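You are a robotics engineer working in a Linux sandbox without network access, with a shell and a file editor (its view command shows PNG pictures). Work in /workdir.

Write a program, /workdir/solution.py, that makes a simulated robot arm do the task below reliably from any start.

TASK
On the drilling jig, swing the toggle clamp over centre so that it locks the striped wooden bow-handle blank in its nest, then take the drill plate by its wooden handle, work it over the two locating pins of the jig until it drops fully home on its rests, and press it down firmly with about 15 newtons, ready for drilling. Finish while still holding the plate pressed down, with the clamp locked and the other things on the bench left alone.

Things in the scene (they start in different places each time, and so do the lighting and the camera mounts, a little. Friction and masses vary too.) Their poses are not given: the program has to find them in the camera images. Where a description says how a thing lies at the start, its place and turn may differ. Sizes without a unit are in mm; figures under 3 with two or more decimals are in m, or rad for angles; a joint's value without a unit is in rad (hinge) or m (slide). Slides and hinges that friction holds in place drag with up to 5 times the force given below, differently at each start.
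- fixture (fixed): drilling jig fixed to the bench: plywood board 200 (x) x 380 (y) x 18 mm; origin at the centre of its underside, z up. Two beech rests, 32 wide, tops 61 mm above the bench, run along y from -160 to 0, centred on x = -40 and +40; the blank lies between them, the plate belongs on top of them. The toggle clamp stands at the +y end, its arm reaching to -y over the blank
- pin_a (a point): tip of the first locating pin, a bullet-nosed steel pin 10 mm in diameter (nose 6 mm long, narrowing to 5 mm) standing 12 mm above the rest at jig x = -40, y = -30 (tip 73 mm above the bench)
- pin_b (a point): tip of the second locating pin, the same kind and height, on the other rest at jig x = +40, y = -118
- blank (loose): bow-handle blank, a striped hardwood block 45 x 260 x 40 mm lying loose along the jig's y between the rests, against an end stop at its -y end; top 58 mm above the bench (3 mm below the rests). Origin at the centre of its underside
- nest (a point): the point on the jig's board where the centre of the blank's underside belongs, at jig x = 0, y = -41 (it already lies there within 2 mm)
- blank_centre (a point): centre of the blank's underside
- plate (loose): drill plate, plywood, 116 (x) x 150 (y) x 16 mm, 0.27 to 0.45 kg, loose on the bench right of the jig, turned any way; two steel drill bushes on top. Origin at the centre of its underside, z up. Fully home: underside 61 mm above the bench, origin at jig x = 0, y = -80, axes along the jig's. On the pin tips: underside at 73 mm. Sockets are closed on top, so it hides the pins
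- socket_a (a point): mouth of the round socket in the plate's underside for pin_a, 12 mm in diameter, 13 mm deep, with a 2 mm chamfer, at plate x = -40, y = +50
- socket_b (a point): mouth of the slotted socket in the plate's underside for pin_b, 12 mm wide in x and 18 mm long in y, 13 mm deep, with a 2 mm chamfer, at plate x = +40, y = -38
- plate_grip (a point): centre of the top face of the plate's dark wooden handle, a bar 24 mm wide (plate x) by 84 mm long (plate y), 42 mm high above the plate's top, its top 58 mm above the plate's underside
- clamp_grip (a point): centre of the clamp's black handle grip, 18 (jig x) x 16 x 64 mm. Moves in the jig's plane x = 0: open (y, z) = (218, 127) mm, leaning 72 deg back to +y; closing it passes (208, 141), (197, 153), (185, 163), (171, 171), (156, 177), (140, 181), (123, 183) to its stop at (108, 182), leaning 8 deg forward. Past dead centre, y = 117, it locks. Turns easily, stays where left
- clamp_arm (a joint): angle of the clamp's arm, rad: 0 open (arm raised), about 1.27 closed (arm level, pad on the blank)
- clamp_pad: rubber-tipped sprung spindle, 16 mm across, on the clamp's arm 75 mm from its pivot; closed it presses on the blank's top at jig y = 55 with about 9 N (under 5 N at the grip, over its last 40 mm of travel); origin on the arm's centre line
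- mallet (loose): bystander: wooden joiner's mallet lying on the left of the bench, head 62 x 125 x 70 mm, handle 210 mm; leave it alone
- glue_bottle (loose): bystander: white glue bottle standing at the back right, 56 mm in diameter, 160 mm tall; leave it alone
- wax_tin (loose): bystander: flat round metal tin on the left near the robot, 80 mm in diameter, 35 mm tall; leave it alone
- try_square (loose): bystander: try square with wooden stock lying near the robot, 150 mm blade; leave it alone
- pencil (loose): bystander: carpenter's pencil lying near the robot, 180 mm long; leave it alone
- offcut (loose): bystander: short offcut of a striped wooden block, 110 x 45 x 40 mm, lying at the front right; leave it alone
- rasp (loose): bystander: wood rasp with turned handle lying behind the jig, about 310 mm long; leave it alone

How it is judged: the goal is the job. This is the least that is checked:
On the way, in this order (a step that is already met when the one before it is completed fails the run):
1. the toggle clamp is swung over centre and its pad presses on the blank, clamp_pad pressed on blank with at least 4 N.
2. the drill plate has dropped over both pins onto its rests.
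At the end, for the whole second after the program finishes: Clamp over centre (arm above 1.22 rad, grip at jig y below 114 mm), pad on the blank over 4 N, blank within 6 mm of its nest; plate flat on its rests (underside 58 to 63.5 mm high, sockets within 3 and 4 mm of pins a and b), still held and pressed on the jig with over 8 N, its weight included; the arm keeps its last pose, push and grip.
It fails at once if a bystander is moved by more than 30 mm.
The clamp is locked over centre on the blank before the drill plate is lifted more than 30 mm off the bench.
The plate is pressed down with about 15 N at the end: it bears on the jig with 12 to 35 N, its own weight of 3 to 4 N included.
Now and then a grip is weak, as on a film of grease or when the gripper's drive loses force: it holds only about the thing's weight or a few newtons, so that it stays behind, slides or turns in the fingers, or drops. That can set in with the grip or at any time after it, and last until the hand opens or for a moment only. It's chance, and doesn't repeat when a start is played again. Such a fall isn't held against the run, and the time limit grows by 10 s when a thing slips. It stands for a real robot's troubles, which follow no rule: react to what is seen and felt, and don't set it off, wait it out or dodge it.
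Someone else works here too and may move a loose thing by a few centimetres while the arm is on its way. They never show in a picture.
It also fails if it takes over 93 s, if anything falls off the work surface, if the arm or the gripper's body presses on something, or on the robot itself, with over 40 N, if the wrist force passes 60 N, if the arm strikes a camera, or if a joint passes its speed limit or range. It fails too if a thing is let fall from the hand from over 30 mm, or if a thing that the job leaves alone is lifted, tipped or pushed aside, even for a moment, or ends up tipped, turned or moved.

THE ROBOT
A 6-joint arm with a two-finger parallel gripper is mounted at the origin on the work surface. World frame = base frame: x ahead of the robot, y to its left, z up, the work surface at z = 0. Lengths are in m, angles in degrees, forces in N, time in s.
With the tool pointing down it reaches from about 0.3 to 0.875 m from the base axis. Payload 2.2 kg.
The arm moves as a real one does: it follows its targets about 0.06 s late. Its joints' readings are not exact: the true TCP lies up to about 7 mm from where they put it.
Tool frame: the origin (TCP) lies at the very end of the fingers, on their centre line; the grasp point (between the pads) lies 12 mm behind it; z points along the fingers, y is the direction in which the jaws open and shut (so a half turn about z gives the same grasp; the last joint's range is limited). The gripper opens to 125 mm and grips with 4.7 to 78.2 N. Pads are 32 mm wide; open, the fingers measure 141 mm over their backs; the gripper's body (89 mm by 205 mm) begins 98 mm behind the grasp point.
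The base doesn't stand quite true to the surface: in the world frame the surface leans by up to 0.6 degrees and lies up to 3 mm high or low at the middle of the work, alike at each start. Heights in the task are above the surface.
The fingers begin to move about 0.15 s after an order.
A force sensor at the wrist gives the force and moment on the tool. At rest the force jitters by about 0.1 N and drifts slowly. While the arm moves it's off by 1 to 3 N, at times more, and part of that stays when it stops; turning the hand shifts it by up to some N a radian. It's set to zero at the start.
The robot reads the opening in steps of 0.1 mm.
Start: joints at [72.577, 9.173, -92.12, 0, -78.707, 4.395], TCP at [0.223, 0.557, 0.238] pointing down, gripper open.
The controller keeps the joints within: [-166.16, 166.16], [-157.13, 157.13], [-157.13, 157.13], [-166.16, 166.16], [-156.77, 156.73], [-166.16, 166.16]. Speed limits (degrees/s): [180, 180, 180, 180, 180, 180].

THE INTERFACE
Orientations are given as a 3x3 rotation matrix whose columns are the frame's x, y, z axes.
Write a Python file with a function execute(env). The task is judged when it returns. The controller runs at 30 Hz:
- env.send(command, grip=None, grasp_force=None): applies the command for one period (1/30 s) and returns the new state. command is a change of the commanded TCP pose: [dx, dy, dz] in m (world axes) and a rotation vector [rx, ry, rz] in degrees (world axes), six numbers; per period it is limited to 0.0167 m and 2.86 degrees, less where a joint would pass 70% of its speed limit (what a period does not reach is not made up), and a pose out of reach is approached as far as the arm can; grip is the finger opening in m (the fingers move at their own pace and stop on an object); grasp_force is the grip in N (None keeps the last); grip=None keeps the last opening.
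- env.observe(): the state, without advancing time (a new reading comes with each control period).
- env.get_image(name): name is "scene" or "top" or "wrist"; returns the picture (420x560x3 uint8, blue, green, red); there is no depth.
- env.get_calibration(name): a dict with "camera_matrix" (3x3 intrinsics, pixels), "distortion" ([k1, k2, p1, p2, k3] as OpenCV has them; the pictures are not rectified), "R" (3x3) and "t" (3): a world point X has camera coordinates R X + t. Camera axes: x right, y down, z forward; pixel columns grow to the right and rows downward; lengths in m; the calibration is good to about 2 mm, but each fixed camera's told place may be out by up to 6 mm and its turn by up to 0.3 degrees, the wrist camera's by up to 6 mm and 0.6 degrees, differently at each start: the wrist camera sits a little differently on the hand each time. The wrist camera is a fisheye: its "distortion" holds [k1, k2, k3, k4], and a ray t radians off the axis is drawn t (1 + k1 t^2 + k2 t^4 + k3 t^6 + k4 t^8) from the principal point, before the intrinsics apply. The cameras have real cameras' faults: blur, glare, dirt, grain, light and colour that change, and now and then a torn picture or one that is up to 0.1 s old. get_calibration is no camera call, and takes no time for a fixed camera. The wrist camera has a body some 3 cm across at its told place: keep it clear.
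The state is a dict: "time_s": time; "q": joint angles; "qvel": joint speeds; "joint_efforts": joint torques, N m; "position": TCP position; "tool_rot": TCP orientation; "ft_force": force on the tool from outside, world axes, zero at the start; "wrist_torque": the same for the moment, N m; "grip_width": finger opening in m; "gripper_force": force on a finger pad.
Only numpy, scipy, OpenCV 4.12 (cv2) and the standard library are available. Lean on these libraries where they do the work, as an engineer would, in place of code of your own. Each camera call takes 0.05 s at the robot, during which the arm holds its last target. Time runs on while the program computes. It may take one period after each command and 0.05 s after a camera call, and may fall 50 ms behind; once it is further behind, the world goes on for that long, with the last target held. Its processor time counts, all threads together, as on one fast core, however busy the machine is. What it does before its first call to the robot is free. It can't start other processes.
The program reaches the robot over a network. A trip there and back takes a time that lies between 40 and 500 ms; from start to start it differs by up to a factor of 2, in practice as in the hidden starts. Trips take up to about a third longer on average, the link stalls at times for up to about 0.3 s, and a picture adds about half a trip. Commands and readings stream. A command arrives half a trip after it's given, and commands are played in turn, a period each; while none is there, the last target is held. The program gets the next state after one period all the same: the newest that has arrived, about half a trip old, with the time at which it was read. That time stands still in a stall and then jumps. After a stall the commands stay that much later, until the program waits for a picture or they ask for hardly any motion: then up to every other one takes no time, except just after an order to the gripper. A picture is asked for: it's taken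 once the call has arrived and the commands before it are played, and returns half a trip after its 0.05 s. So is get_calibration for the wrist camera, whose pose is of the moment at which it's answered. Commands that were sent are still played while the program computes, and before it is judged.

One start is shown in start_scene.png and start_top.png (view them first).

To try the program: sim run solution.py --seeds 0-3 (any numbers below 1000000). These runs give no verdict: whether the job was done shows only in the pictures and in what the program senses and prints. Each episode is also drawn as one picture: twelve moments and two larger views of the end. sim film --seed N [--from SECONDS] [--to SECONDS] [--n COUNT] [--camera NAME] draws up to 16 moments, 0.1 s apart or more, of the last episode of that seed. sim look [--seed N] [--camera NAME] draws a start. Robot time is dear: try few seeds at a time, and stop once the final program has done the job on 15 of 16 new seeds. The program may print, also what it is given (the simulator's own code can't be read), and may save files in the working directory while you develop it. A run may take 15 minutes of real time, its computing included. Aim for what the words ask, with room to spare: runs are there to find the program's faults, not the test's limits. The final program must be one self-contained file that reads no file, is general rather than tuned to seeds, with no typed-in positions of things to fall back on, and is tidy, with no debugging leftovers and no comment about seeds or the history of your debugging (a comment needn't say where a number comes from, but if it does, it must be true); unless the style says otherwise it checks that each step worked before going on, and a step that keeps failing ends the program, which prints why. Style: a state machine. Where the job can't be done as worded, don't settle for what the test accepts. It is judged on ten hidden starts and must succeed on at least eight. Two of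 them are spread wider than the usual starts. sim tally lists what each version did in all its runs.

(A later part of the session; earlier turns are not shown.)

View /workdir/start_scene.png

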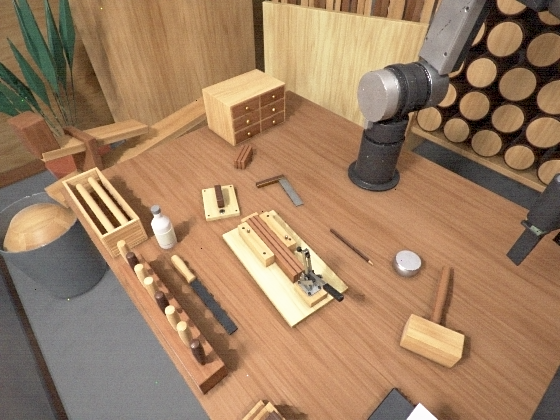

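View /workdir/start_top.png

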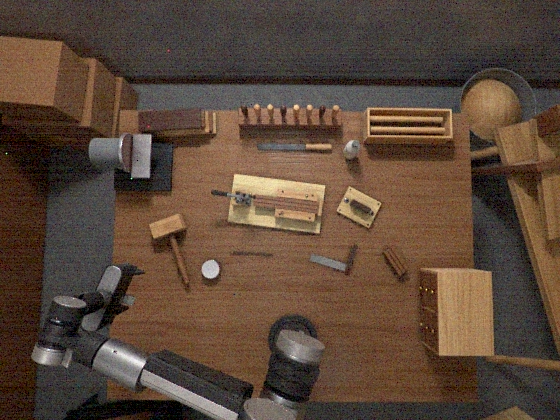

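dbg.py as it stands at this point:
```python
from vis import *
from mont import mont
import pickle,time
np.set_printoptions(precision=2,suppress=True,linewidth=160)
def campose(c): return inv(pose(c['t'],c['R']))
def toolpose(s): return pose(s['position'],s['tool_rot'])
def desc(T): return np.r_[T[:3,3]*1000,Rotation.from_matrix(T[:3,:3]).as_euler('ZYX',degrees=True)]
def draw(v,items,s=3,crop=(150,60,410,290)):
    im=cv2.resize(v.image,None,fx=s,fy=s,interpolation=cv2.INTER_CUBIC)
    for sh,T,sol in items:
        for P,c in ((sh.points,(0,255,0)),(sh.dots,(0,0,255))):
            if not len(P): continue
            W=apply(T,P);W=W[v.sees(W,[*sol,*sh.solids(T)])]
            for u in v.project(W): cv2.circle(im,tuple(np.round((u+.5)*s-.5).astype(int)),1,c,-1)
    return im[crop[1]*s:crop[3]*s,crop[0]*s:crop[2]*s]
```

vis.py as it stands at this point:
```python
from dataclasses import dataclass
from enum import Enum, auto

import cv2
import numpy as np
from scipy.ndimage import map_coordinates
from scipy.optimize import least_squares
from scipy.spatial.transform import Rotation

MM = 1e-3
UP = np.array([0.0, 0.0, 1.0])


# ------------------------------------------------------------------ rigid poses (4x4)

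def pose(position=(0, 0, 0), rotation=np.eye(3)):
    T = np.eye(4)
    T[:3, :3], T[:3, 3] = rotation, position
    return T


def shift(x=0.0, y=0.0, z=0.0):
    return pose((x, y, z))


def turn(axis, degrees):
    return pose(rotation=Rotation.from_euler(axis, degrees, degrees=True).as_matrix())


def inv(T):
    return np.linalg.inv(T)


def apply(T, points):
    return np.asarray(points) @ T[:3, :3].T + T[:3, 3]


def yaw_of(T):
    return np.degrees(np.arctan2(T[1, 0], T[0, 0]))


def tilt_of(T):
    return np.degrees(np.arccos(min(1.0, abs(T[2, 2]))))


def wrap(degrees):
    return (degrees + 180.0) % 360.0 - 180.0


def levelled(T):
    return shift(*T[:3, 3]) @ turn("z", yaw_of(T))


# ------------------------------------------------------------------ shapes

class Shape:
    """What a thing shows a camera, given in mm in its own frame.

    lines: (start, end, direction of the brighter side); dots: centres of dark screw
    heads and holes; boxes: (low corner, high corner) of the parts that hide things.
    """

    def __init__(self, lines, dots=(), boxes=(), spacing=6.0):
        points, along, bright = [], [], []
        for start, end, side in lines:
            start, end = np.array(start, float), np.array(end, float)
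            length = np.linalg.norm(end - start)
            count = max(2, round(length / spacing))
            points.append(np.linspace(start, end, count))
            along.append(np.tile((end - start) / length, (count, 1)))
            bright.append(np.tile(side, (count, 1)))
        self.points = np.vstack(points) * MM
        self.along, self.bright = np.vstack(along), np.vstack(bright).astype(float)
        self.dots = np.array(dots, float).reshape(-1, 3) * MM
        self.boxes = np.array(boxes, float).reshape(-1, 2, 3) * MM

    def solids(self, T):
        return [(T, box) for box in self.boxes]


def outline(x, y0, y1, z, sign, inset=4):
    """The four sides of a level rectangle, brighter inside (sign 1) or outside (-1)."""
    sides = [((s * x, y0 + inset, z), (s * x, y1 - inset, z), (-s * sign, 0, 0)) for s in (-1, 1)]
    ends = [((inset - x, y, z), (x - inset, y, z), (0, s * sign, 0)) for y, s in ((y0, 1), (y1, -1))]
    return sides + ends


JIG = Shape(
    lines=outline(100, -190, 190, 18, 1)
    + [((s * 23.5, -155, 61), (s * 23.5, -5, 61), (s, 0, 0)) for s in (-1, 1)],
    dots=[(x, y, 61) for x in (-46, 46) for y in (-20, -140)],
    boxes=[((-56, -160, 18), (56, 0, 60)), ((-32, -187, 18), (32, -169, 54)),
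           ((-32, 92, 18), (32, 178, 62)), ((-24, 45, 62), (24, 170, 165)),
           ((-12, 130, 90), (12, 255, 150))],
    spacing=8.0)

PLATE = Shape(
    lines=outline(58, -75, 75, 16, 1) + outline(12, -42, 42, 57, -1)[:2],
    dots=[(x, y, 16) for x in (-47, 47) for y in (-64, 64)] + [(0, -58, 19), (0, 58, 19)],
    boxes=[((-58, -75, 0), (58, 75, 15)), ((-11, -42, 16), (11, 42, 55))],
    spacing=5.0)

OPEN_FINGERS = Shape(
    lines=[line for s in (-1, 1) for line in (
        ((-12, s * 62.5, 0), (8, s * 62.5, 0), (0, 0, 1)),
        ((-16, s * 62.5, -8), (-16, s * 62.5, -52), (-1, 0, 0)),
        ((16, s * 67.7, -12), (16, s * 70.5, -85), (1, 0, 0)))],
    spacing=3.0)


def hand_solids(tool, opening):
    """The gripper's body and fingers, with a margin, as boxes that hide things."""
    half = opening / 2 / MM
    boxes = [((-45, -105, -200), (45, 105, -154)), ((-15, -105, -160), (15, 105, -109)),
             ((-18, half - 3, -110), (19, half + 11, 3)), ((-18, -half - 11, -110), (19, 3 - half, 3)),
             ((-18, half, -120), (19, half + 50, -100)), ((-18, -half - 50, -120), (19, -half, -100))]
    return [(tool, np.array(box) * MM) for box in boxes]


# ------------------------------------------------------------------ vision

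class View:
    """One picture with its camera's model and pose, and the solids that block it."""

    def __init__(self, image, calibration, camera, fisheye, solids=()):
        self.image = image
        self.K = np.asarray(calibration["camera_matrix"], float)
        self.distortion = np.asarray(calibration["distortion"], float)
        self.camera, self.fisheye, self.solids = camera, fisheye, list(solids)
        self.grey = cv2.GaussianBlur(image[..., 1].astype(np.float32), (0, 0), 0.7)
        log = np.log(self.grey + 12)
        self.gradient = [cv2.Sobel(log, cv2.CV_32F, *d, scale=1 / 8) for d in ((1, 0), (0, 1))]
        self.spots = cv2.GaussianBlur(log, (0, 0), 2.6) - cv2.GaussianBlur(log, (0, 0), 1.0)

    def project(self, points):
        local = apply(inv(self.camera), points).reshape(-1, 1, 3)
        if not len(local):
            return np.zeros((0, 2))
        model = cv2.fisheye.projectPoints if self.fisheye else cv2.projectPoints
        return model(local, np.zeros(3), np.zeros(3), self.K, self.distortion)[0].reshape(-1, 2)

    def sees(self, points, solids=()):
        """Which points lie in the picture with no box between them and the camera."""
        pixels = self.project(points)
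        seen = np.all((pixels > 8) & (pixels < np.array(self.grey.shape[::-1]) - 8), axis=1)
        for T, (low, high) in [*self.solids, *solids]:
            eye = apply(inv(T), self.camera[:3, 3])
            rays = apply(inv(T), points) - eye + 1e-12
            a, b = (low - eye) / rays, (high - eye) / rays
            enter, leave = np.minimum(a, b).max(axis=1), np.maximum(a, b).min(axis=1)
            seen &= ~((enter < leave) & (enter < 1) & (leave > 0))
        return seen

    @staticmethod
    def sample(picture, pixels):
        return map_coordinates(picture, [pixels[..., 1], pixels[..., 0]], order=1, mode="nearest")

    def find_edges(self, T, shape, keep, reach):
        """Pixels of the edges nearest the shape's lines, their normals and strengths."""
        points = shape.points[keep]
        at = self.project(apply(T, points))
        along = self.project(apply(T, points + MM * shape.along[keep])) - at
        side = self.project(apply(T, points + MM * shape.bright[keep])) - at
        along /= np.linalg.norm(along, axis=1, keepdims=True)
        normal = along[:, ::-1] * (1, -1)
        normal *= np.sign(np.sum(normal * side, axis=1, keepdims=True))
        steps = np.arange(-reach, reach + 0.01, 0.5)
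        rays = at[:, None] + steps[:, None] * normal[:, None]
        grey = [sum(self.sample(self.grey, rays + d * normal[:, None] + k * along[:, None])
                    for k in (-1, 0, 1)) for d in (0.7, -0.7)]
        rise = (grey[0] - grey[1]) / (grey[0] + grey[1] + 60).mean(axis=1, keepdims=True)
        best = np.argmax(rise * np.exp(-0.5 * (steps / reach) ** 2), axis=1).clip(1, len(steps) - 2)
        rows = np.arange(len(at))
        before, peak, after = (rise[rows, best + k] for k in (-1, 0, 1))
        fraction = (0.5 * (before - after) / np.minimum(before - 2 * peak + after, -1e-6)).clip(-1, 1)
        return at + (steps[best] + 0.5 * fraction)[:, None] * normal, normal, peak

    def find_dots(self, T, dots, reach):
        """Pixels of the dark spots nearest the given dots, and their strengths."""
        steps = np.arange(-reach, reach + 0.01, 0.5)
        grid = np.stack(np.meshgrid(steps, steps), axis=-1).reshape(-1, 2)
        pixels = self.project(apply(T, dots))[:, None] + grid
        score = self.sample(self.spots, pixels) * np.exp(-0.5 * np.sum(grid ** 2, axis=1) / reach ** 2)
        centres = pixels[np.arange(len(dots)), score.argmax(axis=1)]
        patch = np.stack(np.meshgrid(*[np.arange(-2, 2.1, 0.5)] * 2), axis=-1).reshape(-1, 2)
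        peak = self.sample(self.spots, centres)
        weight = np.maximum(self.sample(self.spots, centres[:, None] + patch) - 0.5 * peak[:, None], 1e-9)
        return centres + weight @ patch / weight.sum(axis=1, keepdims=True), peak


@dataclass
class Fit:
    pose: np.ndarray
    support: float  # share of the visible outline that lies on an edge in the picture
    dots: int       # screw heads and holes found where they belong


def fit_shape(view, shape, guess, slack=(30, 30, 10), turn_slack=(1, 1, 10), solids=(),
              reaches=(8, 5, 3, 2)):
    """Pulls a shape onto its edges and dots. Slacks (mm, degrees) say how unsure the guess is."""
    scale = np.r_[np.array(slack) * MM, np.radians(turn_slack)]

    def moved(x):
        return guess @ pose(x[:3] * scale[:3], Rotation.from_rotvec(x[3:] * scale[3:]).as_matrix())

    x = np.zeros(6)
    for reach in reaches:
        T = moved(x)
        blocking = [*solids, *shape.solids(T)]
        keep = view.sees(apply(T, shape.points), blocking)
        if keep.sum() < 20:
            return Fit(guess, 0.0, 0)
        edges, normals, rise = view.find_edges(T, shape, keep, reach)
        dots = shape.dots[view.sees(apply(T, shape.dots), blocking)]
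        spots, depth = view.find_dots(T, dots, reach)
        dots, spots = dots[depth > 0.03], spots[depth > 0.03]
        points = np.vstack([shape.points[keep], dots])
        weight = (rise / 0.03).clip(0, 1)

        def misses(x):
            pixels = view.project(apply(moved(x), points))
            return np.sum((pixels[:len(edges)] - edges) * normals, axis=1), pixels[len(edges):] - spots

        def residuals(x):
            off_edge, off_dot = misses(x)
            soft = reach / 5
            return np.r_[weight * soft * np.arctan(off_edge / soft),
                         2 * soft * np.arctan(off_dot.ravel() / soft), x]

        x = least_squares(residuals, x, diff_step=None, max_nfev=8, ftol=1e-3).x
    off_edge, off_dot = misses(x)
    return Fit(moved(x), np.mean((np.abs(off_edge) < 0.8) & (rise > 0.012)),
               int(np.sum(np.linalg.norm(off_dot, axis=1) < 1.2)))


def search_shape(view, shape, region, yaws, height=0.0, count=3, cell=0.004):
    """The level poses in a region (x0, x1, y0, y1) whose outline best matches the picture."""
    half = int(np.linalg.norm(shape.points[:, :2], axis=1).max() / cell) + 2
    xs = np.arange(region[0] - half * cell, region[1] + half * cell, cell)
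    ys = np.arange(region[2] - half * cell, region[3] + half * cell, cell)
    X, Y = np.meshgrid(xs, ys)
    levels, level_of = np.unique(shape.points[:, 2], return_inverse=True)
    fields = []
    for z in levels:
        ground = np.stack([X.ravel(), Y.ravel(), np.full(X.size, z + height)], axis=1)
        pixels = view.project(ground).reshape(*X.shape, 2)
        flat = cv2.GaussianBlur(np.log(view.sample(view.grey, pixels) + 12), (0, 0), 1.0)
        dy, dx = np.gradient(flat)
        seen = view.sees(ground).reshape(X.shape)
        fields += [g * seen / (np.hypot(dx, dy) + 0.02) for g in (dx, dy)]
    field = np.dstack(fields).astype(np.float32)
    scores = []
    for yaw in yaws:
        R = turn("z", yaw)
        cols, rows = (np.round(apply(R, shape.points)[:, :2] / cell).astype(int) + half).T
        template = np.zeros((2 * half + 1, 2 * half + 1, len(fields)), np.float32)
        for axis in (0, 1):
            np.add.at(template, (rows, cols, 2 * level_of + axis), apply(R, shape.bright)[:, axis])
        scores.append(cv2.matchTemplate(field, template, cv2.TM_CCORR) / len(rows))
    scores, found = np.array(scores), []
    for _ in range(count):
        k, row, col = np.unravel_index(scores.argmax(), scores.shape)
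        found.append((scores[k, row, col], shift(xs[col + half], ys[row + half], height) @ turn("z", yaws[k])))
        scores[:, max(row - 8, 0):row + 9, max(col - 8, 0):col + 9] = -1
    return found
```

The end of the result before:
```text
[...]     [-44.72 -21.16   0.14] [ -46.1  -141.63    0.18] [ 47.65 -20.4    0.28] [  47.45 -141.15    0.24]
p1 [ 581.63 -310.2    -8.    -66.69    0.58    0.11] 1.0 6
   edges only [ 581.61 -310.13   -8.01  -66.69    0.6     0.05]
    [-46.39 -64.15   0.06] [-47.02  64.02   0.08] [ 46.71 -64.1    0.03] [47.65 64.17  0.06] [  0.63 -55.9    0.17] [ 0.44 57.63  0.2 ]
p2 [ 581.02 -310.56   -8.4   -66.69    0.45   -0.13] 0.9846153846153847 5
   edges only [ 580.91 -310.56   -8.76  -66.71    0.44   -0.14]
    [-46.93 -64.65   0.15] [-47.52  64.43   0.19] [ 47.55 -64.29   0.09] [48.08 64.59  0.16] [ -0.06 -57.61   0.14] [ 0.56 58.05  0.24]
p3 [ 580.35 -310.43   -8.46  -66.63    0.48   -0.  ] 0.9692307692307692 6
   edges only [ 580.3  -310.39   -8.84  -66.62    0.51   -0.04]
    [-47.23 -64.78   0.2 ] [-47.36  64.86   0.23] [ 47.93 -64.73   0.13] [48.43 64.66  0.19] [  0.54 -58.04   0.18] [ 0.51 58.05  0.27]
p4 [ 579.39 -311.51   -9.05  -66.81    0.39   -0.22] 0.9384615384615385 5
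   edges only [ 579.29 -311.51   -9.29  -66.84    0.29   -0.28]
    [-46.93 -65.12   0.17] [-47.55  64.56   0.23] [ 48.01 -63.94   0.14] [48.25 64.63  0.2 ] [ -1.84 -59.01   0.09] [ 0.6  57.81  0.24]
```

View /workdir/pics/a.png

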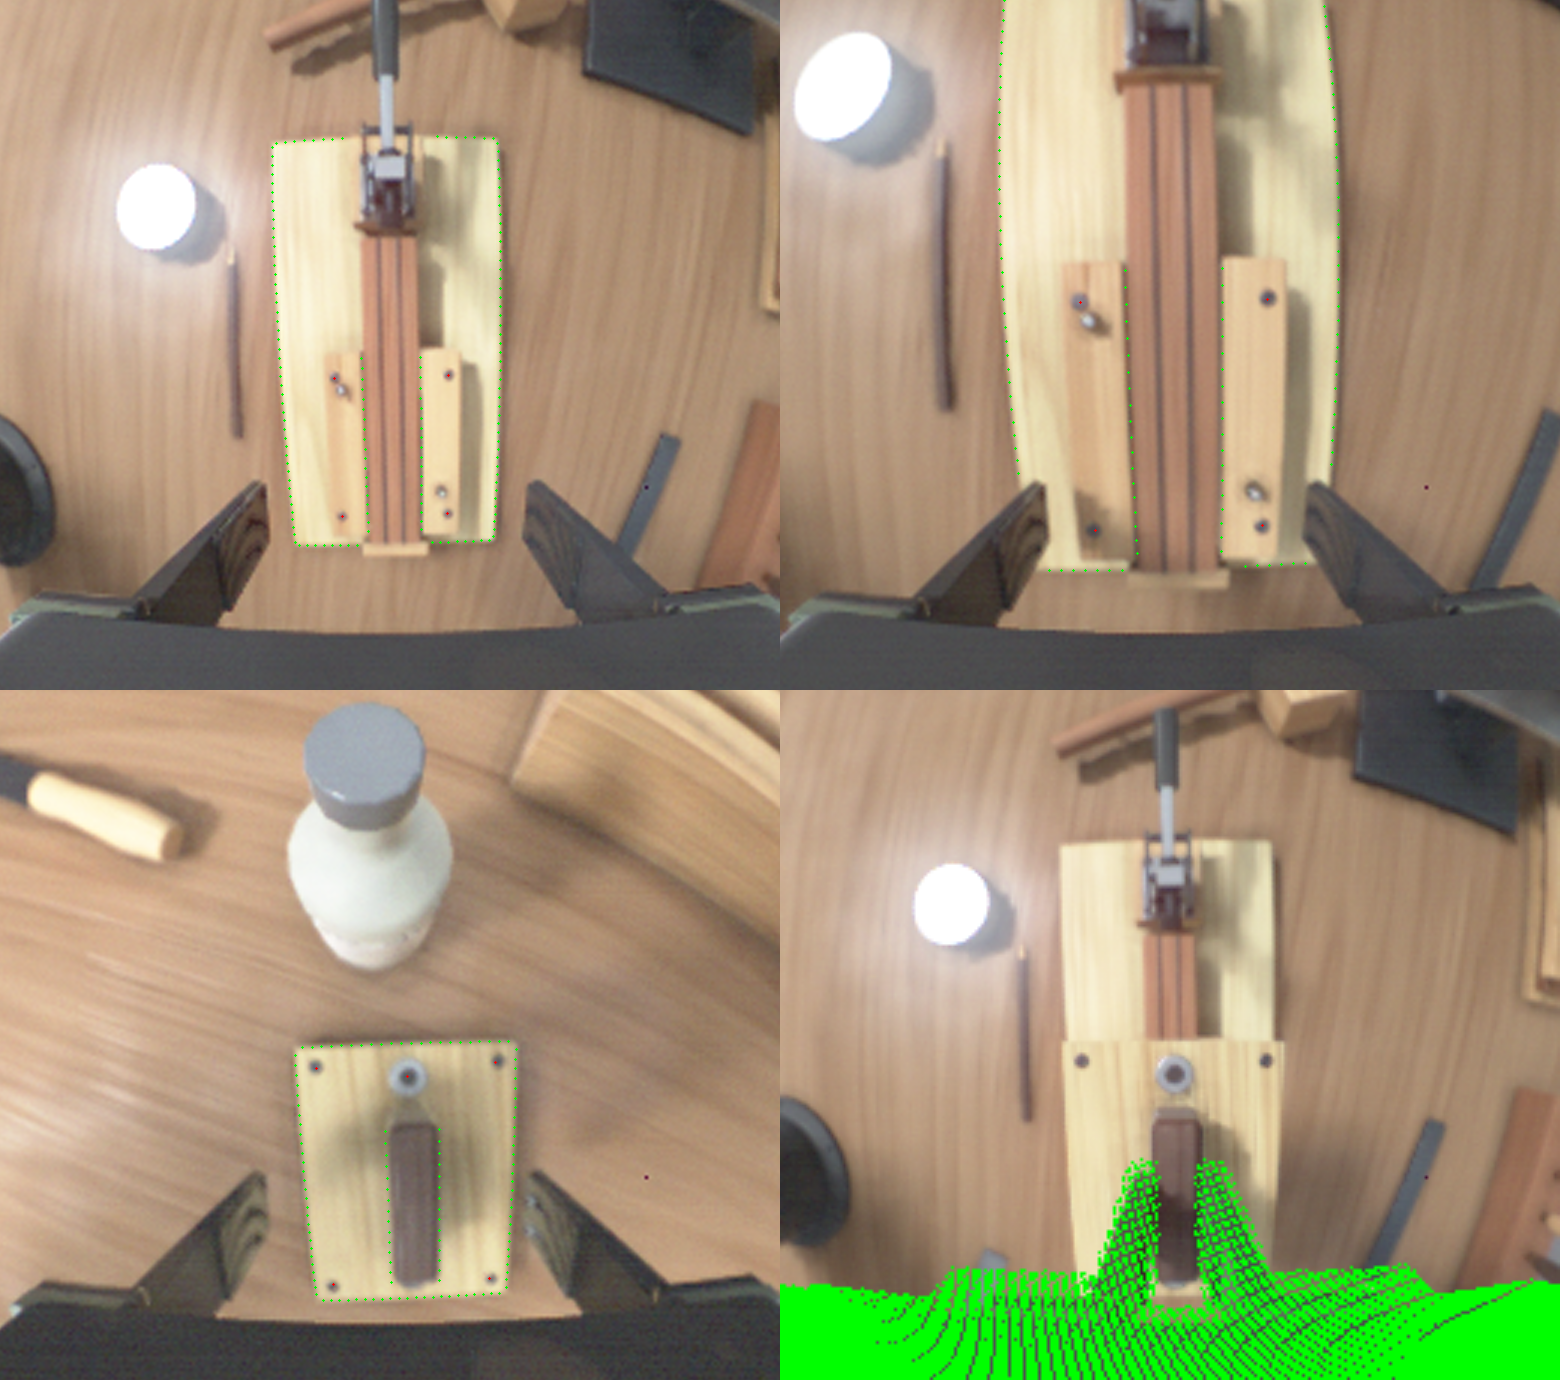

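```bash
cd /workdir; sed -i 's/for x in (-47, 47) for y in (-64, 64)/for x in (-47.5, 47.5) for y in (-64.5, 64.5)/; s/s \* 23.5/s * 24/g' vis.py
cat > probe2_body.py <<'E'

import pickle
from scipy.interpolate import CubicSpline
PATH=np.array([(218,127),(208,141),(197,153),(185,163),(171,171),(156,177),(140,181),(123,183),(108,182)])*MM
def desc(T): return np.r_[T[:3,3]*1000,Rotation.from_matrix(T[:3,:3]).as_euler('ZYX',degrees=True)]
class A:
    def __init__(s,env):
        s.env=env;s.s=env.observe();s.T=s.tool();s.log=[];s.shots=[];s.tag=''
        s.cal=env.get_calibration('wrist');s.mount=inv(s.T)@inv(pose(s.cal['t'],s.cal['R']))
    def tool(s): return pose(s.s['position'],s.s['tool_rot'])
    def step(s,T,**k):
        s.s=s.env.send(np.r_[T[:3,3]-s.T[:3,3],Rotation.from_matrix(T[:3,:3]@s.T[:3,:3].T).as_rotvec(degrees=True)],**k);s.T=T.copy();s.log.append((s.tag,s.s,s.T))
    def move(s,T,v=0.3,w=65):
        T0=s.T.copy();rv=Rotation.from_matrix(T[:3,:3]@T0[:3,:3].T).as_rotvec();d=T[:3,3]-T0[:3,3]
        n=int(30*1.5*max(np.linalg.norm(d)/v,np.degrees(np.linalg.norm(rv))/w,0.2))
        for i in range(1,n+1):
            u=i/n;u=u*u*(3-2*u);s.step(pose(T0[:3,3]+u*d,Rotation.from_rotvec(u*rv).as_matrix()@T0[:3,:3]))
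    def wait(s,t,**k):
        for i in range(int(t*30)):s.step(s.T,**k)
    def sync(s,name=''):
        s.wait(.15);s.env.get_calibration('wrist');s.s=s.env.observe()
        print(name,round(s.s['time_s'],2),'err',(s.s['position']-s.T[:3,3])*1000,'F',s.s['ft_force'],'M',s.s['wrist_torque'],s.s['grip_width'],round(s.s['gripper_force'],1))
    def shot(s,name):
        s.wait(.25);im=s.env.get_image('wrist');s.s=s.env.observe()
        print(name,'resync',(s.s['position']-s.T[:3,3])*1000)
        s.T=s.tool();s.shots.append((name,im,s.s))
        return View(im,s.cal,s.T@s.mount,True,hand_solids(s.T,s.s['grip_width']))
DOWN=turn('z',90)@turn('x',180)
def execute(env):
    np.set_printoptions(precision=2,suppress=True,linewidth=200)
    a=A(env)
    try: run(a,env)
    finally: pickle.dump((a.shots,a.log,a.cal,a.mount),open('data/p2.pkl','wb'))
def run(a,env):
    c=env.get_calibration('top');v=View(env.get_image('top'),c,inv(pose(c['t'],c['R'])),False)
    J=search_shape(v,JIG,(.3,.85,-.2,.45),np.arange(-45,46,3.))[0][1];P=search_shape(v,PLATE,(.25,.85,-.6,.1),np.arange(0,180,6.))[0][1]
    print('mount',desc(a.mount))
    a.move(J@shift(-.09,.03,.26)@DOWN);v=a.shot('open')
    v.solids=[];f=fit_shape(v,OPEN_FINGERS,a.T,(6,6,6),(.5,.5,.5));print('fingers',desc(inv(a.T)@f.pose),f.support);a.mount=inv(f.pose)@v.camera
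    v.camera=a.T@a.mount;v.solids=hand_solids(a.T,.125)
    f=fit_shape(v,JIG,J);J=levelled(f.pose);print('jig',desc(f.pose),f.support,f.dots)
    a.wait(.1,grip=.05)
    at=lambda yz:J@shift(0,yz[0],yz[1]-.016)@DOWN
    a.move(J@shift(0,.218,.22)@DOWN);v=a.shot('above');f=fit_shape(v,JIG,J);print('jig',desc(f.pose),f.support,f.dots)
    a.move(at(PATH[0]),.15);a.sync('at grip');a.tag='close';a.wait(1,grip=0,grasp_force=10);a.sync('closed');a.shot('gripped')
    sp=CubicSpline(np.r_[0,np.cumsum(np.linalg.norm(np.diff(PATH,axis=0),axis=1))],PATH);L=sp.x[-1]
    a.tag='swing'
    for u in np.linspace(0,1,100): a.step(at(sp((L+.006)*u*u*(3-2*u))))
    a.wait(.5);a.sync('end');a.shot('end');a.tag=''
    a.move(at(sp(L)));a.sync('back');a.wait(.6,grip=.125);a.move(J@shift(0,.108,.26)@DOWN)
    a.move(J@shift(-.09,.03,.26)@DOWN);v=a.shot('closed')
    if abs(wrap(yaw_of(P)+90))>90:P=P@turn('z',180)
    a.move(P@shift(0,-.02,.2)@DOWN);v=a.shot('plate');f=fit_shape(v,PLATE,P);print('plate',desc(f.pose),f.support,f.dots);P=levelled(f.pose)
    a.move(P@shift(0,0,.075)@DOWN);v=a.shot('plate2');f=fit_shape(v,PLATE,P);print('plate',desc(f.pose),f.support,f.dots);P=levelled(f.pose)
    a.wait(.4,grip=.05);a.move(P@shift(0,0,.024)@DOWN,.1);a.sync('at');a.wait(.8,grip=0,grasp_force=50);a.sync('gripped')
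    a.move(P@shift(0,0,.2)@DOWN);a.sync('lifted');v=a.shot('lifted');f=fit_shape(v,PLATE,a.T@inv(DOWN)@shift(0,0,-.024),turn_slack=(3,3,3));H=inv(a.T)@f.pose;print('inhand',desc(DOWN@H),f.support,f.dots)
    a.move(J@shift(0,-.08,.2)@DOWN)
    for flip in (0,180):
        goal=lambda z,dy=0:J@shift(0,-.08+dy,z)@turn('z',flip)@inv(H)
        if flip:
            a.move(a.T@turn('z',90));
        a.move(goal(.085));v=a.shot('hover%d'%flip)
        f=fit_shape(v,PLATE,a.T@H,(2,2,2),(1,1,1),reaches=(3,2));H=inv(a.T)@f.pose;print('inhand',desc(DOWN@H),f.support,f.dots)
        f=fit_shape(v,JIG,J,solids=PLATE.solids(a.T@H));J=f.pose;print('jig',desc(f.pose),f.support,f.dots)
        a.move(goal(.078));a.sync('tare');F0=a.s['ft_force'].copy();a.tag='lower%d'%flip
        for z in np.arange(.076,.054,-.0015):
            a.move(goal(z));a.sync('z %.1f'%(z*1000))
            if np.linalg.norm(a.s['ft_force']-F0)>17:break
        a.shot('down%d'%flip);a.tag=''
        a.move(goal(.1),.05)
E
cat vis.py probe2_body.py > probe2.py; sim run probe2.py --seeds 2
```

```text
seed 2: ran (51.18 s, 0.52 s of it while the program computed)
  peaks (forces smoothed over 0.04 s; joint_speed as a share of its limit): {'wrist_N': 20.29, 'joint_speed': 0.36}; upsets: ['plate was moved 19 mm at 20.8 s']
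  printed:
    mount [  81.03   -7.62 -205.44   90.03    0.01  -14.28]
    open resync [ 1.14 -0.62  0.25]
    fingers [-1.84  0.82 -1.26  0.29 -0.34 -0.38] 1.0
    jig [505.69 168.87  -6.73  -7.42   0.42   0.51] 1.0 3
    above resync [-0.37  0.84  0.23]
    jig [509.14 168.02  -5.97  -7.31   0.02   0.01] 1.0 0
    at grip 6.71 err [ 0.17 -0.47 -0.47] F [ 0.4  -0.09  0.05] M [-0.   -0.   -0.01] 0.050024 0.0
    closed 8.03 err [ 4.45 -1.21  0.31] F [ 7.17 -1.46 -1.51] M [-0.24 -1.68 -0.06] 0.017991999999999998 10.0
    gripped resync [ 4.45 -1.21  0.31]
    end 12.75 err [3.69 3.7  4.74] F [8.58 1.93 5.35] M [ 0.84 -1.81 -0.09] 0.018199999999999997 10.0
    end resync [3.69 3.7  4.74]
    back 14.03 err [ 2.91 -2.38  3.14] F [ 7.77 -1.99 18.36] M [-0.4  -1.86 -0.06] 0.018095999999999998 10.0
    closed resync [-9.36 -3.13 -6.79]
    plate resync [1.3  0.29 1.37]
    plate [ 471.39 -202.34   -5.82 -161.17    0.23   -0.09] 1.0 6
    plate2 resync [ 0.97 -0.59  0.83]
    plate [ 487.79 -210.82   -5.77 -161.23    0.06   -0.29] 0.9461538461538461 5
    at 23.14 err [-1.3  0.6 -1.4] F [-0.85 -0.07  0.47] M [-0.01  0.03  0.  ] 0.050024 0.0
    gripped 24.28 err [-0.79  0.38 -0.6 ] F [-1.03 -0.1   0.49] M [-0.04  0.12 -0.  ] 0.023815999999999997 50.0
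    lifted 25.51 err [-0.67  0.92 -0.73] F [ 1.92 -0.58 -1.5 ] M [-0.09 -0.42 -0.  ] 0.023815999999999997 50.0
    lifted resync [-1.46  0.77 -1.22]
    inhand [ -0.33   0.14 -25.38  -0.27   0.31   0.44] 0.8831168831168831 3
    hover0 resync [ 1.74 -0.02  1.29]
    inhand [ -0.41   0.9  -24.58  -0.16   0.5    0.53] 0.4025974025974026 3
    jig [507.97 168.53  -3.18  -7.58   0.02   0.81] 1.0 0
    tare 31.34 err [-2.26 -0.47 -1.25] F [-0.23 -0.77 -4.92] M [-0.06  0.09 -0.02] 0.023815999999999997 50.0
    z 76.0 31.96 err [-0.71 -0.22 -0.54] F [ 0.06  0.17 -4.24] M [-0.    0.03  0.01] 0.023815999999999997 50.0
    z 74.5 32.65 err [-1.04 -0.23 -0.64] F [-0.38 -0.21 -2.53] M [0.05 0.13 0.  ] 0.023815999999999997 50.0
    z 73.0 33.3 err [-0.81 -0.28  0.43] F [-2.11 -1.02  7.21] M [0.35 0.95 0.14] 0.023815999999999997 50.0
    z 71.5 33.96 err [-0.66 -0.32  1.63] F [-3.6  -1.79 13.8 ] M [0.52 1.57 0.25] 0.023815999999999997 50.1
    down0 resync [-0.67 -0.32  1.63]
    hover180 resync [-0.22  0.06 -2.07]
    inhand [ -0.54   0.63 -24.51  -0.29   0.37   0.6 ] 0.3116883116883117 3
    jig [505.46 169.24  -5.92  -7.62   0.05   0.53] 1.0 0
    tare 40.73 err [-0.66 -0.41 -0.92] F [ 0.04  0.18 -3.68] M [-0.04 -0.07 -0.  ] 0.023815999999999997 50.0
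    z 76.0 41.38 err [ 0.1   0.08 -0.1 ] F [-0.32  0.12 -4.2 ] M [-0.07 -0.02 -0.01] 0.023815999999999997 50.0
    z 74.5 42.02 err [-0.14 -0.   -0.35] F [-0.52  0.24 -4.17] M [-0.05  0.   -0.01] 0.023815999999999997 50.0
    z 73.0 42.67 err [-0.34 -0.09 -0.47] F [-0.3  -0.06 -3.92] M [-0.05 -0.01 -0.  ] 0.023815999999999997 50.0
    z 71.5 43.32 err [-0.39 -0.12 -0.51] F [-0.39  0.04 -4.13] M [-0.06  0.   -0.  ] 0.023815999999999997 50.0
    z 70.0 44.11 err [-0.32  0.01 -0.49] F [-0.19  0.18 -4.19] M [-0.06 -0.02  0.01] 0.023815999999999997 50.0
    z 68.5 44.78 err [-0.15  0.16 -0.37] F [-0.1   0.18 -4.01] M [-0.07 -0.06 -0.01] 0.023815999999999997 50.0
    z 67.0 45.41 err [ 0.    0.09 -0.37] F [ 0.24  0.13 -4.2 ] M [-0.1  -0.21 -0.04] 0.023815999999999997 50.0
    z 65.5 46.09 err [-0.01  0.03 -0.35] F [ 0.98 -0.05 -4.23] M [-0.1  -0.41 -0.08] 0.023815999999999997 50.0
    z 64.0 46.73 err [0.04 0.12 0.55] F [-0.54  1.23  3.69] M [-0.28  0.13 -0.14] 0.023815999999999997 50.0
    z 62.5 47.34 err [0.27 0.47 1.14] F [-1.87  2.75  9.61] M [-0.22  0.6  -0.1 ] 0.023815999999999997 50.0
    z 61.0 47.97 err [0.61 0.51 1.93] F [-2.68  2.97 14.23] M [-0.14  0.83 -0.1 ] 0.023815999999999997 50.0
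    down180 resync [0.61 0.51 1.93]
seed 2 drawn, picture: /workdir/pics/film_3_2.png
1 run
```

View /workdir/pics/film_3_2.png

```bash
cd /workdir; cat > t6.py <<'E'
from dbg import *
shots,log,cal,mount=pickle.load(open('data/p2.pkl','rb'))
print([n for n,_,_ in shots])
mont([im for n,im,_ in shots if n in('open','gripped','end','closed','hover0','down0','hover180','down180')],'pics/a.png',3,(170,90,390,290),3)
J=shift(.50569,.16887,-.00673)@turn('z',-7.42)
for tag,s,T in [l for l in log if l[0] in('close','swing')][::3]:
    print(tag,round(s['time_s'],2),apply(inv(J),T[:3,3])*1000+[0,0,16],apply(inv(J),s['position'])*1000+[0,0,16],J[:3,:3].T@s['ft_force'],s['grip_width'],round(s['gripper_force'],1))
E
python3 t6.py
```

View /workdir/pics/a.png

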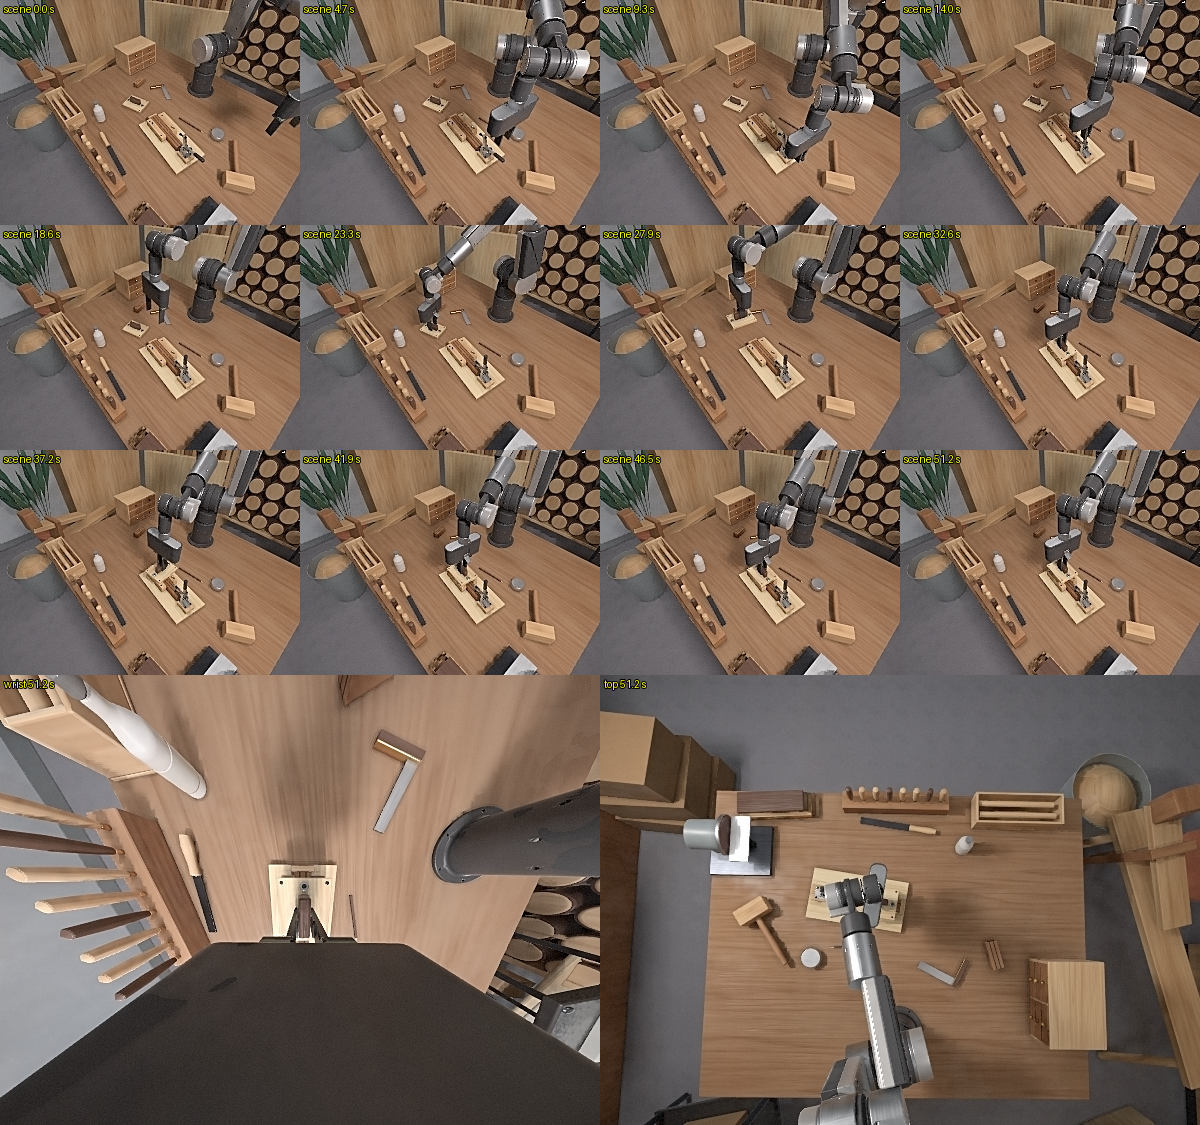

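```text
['open', 'above', 'gripped', 'end', 'closed', 'plate', 'plate2', 'lifted', 'hover0', 'down0', 'hover180', 'down180']
close 6.74 [ -0. 218. 127.] [  0.47 217.82 126.82] [0.65 0.33 0.67] 0.050024 0.0
close 6.83 [ -0. 218. 127.] [  0.03 217.37 126.12] [ 0.07 -0.24 -0.34] 0.050024 0.0
close 6.93 [ -0. 218. 127.] [  0.4  217.76 126.67] [0.35 0.09 0.62] 0.050024 0.0
close 7.03 [ -0. 218. 127.] [  0.1  217.43 126.22] [-0.03 -0.13 -0.31] 0.048984 0.0
close 7.13 [ -0. 218. 127.] [  0.35 217.71 126.6 ] [0.36 0.08 0.34] 0.028807999999999997 0.0
close 7.22 [ -0. 218. 127.] [  4.6  217.45 127.27] [ 5.19  1.07 -1.04] 0.017991999999999998 10.0
close 7.3 [ -0. 218. 127.] [  4.56 217.44 127.14] [ 7.64  0.09 -0.71] 0.017991999999999998 10.0
close 7.41 [ -0. 218. 127.] [  4.56 217.41 127.21] [ 7.52 -0.36 -1.15] 0.017991999999999998 10.0
close 7.53 [ -0. 218. 127.] [  4.57 217.41 127.23] [ 7.42 -0.2  -1.01] 0.017991999999999998 10.0
close 7.63 [ -0. 218. 127.] [  4.57 217.38 127.3 ] [ 7.35 -0.59 -1.52] 0.017991999999999998 10.0
close 7.73 [ -0. 218. 127.] [  4.57 217.37 127.33] [ 7.29 -0.66 -1.64] 0.017991999999999998 10.0
close 7.79 [ -0. 218. 127.] [  4.57 217.38 127.3 ] [ 7.23 -0.43 -1.54] 0.017991999999999998 10.0
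close 8.08 [ -0. 218. 127.] [  4.57 217.37 127.31] [ 7.24 -0.48 -1.55] 0.017991999999999998 10.0
close 8.22 [ -0. 218. 127.] [  4.57 217.38 127.31] [ 7.26 -0.56 -1.57] 0.017991999999999998 10.0
swing 8.67 [ -0.   217.98 127.03] [  4.57 217.38 127.31] [ 7.31 -0.56 -1.49] 0.017991999999999998 10.0
swing 8.77 [ -0.   217.65 127.55] [  4.57 217.38 127.31] [ 7.24 -0.55 -1.6 ] 0.017991999999999998 10.0
swing 8.84 [ -0.   216.96 128.64] [  4.46 217.39 127.34] [10.15 -1.6  -2.36] 0.017991999999999998 10.0
swing 8.91 [ -0.   215.89 130.26] [  4.39 217.3  127.57] [11.93 -2.39 -4.01] 0.017991999999999998 10.0
swing 9.05 [ -0.   214.47 132.37] [  4.38 217.15 127.9 ] [12.41 -2.46 -4.71] 0.017991999999999998 10.0
swing 9.17 [ -0.   212.68 134.89] [  4.33 216.43 129.25] [13.49 -3.44 -5.48] 0.017991999999999998 10.0
swing 9.25 [ -0.   210.54 137.78] [  4.34 215.59 130.75] [13.43 -2.99 -5.31] 0.017991999999999998 10.0
swing 9.34 [ -0.   208.02 140.97] [  4.34 214.44 132.74] [13.36 -2.62 -5.03] 0.017991999999999998 10.0
swing 9.47 [ -0.   205.15 144.4 ] [  4.33 212.37 136.08] [13.22 -2.4  -5.05] 0.017991999999999998 10.0
swing 9.55 [ -0.   201.91 148.  ] [  4.32 210.68 138.63] [13.1  -2.21 -5.07] 0.017991999999999998 10.0
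swing 9.62 [ -0.   198.31 151.72] [  4.32 209.15 140.81] [12.75 -2.16 -4.97] 0.017991999999999998 10.0
swing 9.77 [ -0.   194.35 155.48] [  4.29 205.07 146.12] [12.7  -1.82 -4.78] 0.017991999999999998 10.0
swing 9.81 [ -0.   190.03 159.2 ] [  4.28 203.78 147.66] [12.61 -1.83 -4.85] 0.018095999999999998 10.0
swing 9.97 [ -0.   185.35 162.75] [  4.24 199.76 152.16] [12.52 -1.03 -4.87] 0.018095999999999998 10.0
swing 10.03 [ -0.   180.31 166.03] [  4.22 197.23 154.69] [12.25 -0.33 -4.6 ] 0.018095999999999998 10.0
swing 10.14 [ -0.   174.96 169.02] [  4.16 192.37 159.1 ] [12.34 -1.58 -4.5 ] 0.018095999999999998 10.0
swing 10.27 [ -0.   169.41 171.74] [  4.1  186.98 163.46] [12.43 -0.99 -5.  ] 0.018095999999999998 10.0
swing 10.34 [ -0.   163.73 174.19] [  4.06 183.34 166.05] [12.27 -0.63 -4.82] 0.018095999999999998 10.0
swing 10.44 [ -0.   157.98 176.34] [  4.01 178.46 169.2 ] [12.2  -0.01 -5.11] 0.018095999999999998 10.0
swing 10.57 [ -0.   152.2  178.15] [  3.93 171.99 172.8 ] [12.04  0.64 -5.21] 0.018095999999999998 10.0
swing 10.67 [ -0.   146.46 179.64] [  3.87 166.65 175.38] [12.1   1.28 -5.24] 0.018095999999999998 10.0
swing 10.77 [ -0.   140.82 180.84] [  3.81 161.21 177.66] [11.88  1.51 -4.84] 0.018095999999999998 10.0
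swing 10.86 [ -0.   135.36 181.79] [  3.75 156.18 179.49] [11.41  1.6  -4.24] 0.018095999999999998 10.0
swing 10.96 [ -0.   130.12 182.48] [  3.69 150.73 181.19] [11.46  2.07 -3.88] 0.018095999999999998 10.0
swing 11.07 [ -0.   125.18 182.9 ] [  3.62 144.86 182.7 ] [10.65  2.4  -3.25] 0.018199999999999997 10.0
swing 11.17 [ -0.   120.59 183.04] [  3.56 139.8  183.82] [10.53  3.4  -3.47] 0.018199999999999997 10.0
swing 11.27 [ -0.   116.39 182.95] [  3.5  134.78 184.7 ] [10.48  3.6  -3.07] 0.018199999999999997 10.0
swing 11.36 [ -0.   112.64 182.65] [  3.44 130.29 185.3 ] [10.23  3.27 -2.78] 0.018199999999999997 10.0
swing 11.46 [ -0.   109.39 182.23] [  3.38 125.6  185.75] [10.36  3.77 -1.64] 0.018199999999999997 10.0
swing 11.56 [ -0.   106.67 181.75] [  3.32 121.18 186.  ] [10.61  3.55 -0.94] 0.018095999999999998 10.0
swing 11.64 [ -0.   104.54 181.28] [  3.27 117.76 186.07] [10.38  3.31 -0.1 ] 0.018095999999999998 10.0
swing 11.76 [ -0.   103.04 180.9 ] [  3.24 113.88 186.  ] [9.97 3.51 1.76] 0.018095999999999998 10.0
swing 11.86 [ -0.   102.21 180.67] [  3.21 111.05 185.85] [9.44 2.81 3.03] 0.018095999999999998 10.0
swing 11.97 [ -0.   102.05 180.62] [  3.2  108.64 185.64] [8.87 2.89 4.48] 0.018095999999999998 10.0
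swing 12.07 [ -0.   102.05 180.62] [  3.18 107.05 185.47] [8.73 2.5  4.9 ] 0.018095999999999998 10.0
swing 12.11 [ -0.   102.05 180.62] [  3.18 106.58 185.41] [8.52 2.45 4.99] 0.018095999999999998 10.0
swing 12.28 [ -0.   102.05 180.62] [  3.18 106.2  185.37] [8.19 2.95 5.4 ] 0.018199999999999997 10.0
swing 12.36 [ -0.   102.05 180.62] [  3.18 106.2  185.36] [8.18 3.06 5.38] 0.018199999999999997 10.0
swing 12.44 [ -0.   102.05 180.62] [  3.18 106.19 185.37] [8.3  2.98 5.3 ] 0.018199999999999997 10.0
swing 12.56 [ -0.   102.05 180.62] [  3.18 106.2  185.36] [8.19 3.   5.41] 0.018199999999999997 10.0
swing 12.82 [ -0.   102.05 180.62] [  3.18 106.2  185.37] [8.24 2.96 5.44] 0.018199999999999997 10.0
swing 12.93 [ -0.   102.05 180.62] [  3.18 106.2  185.37] [8.18 2.9  5.36] 0.018199999999999997 10.0
```

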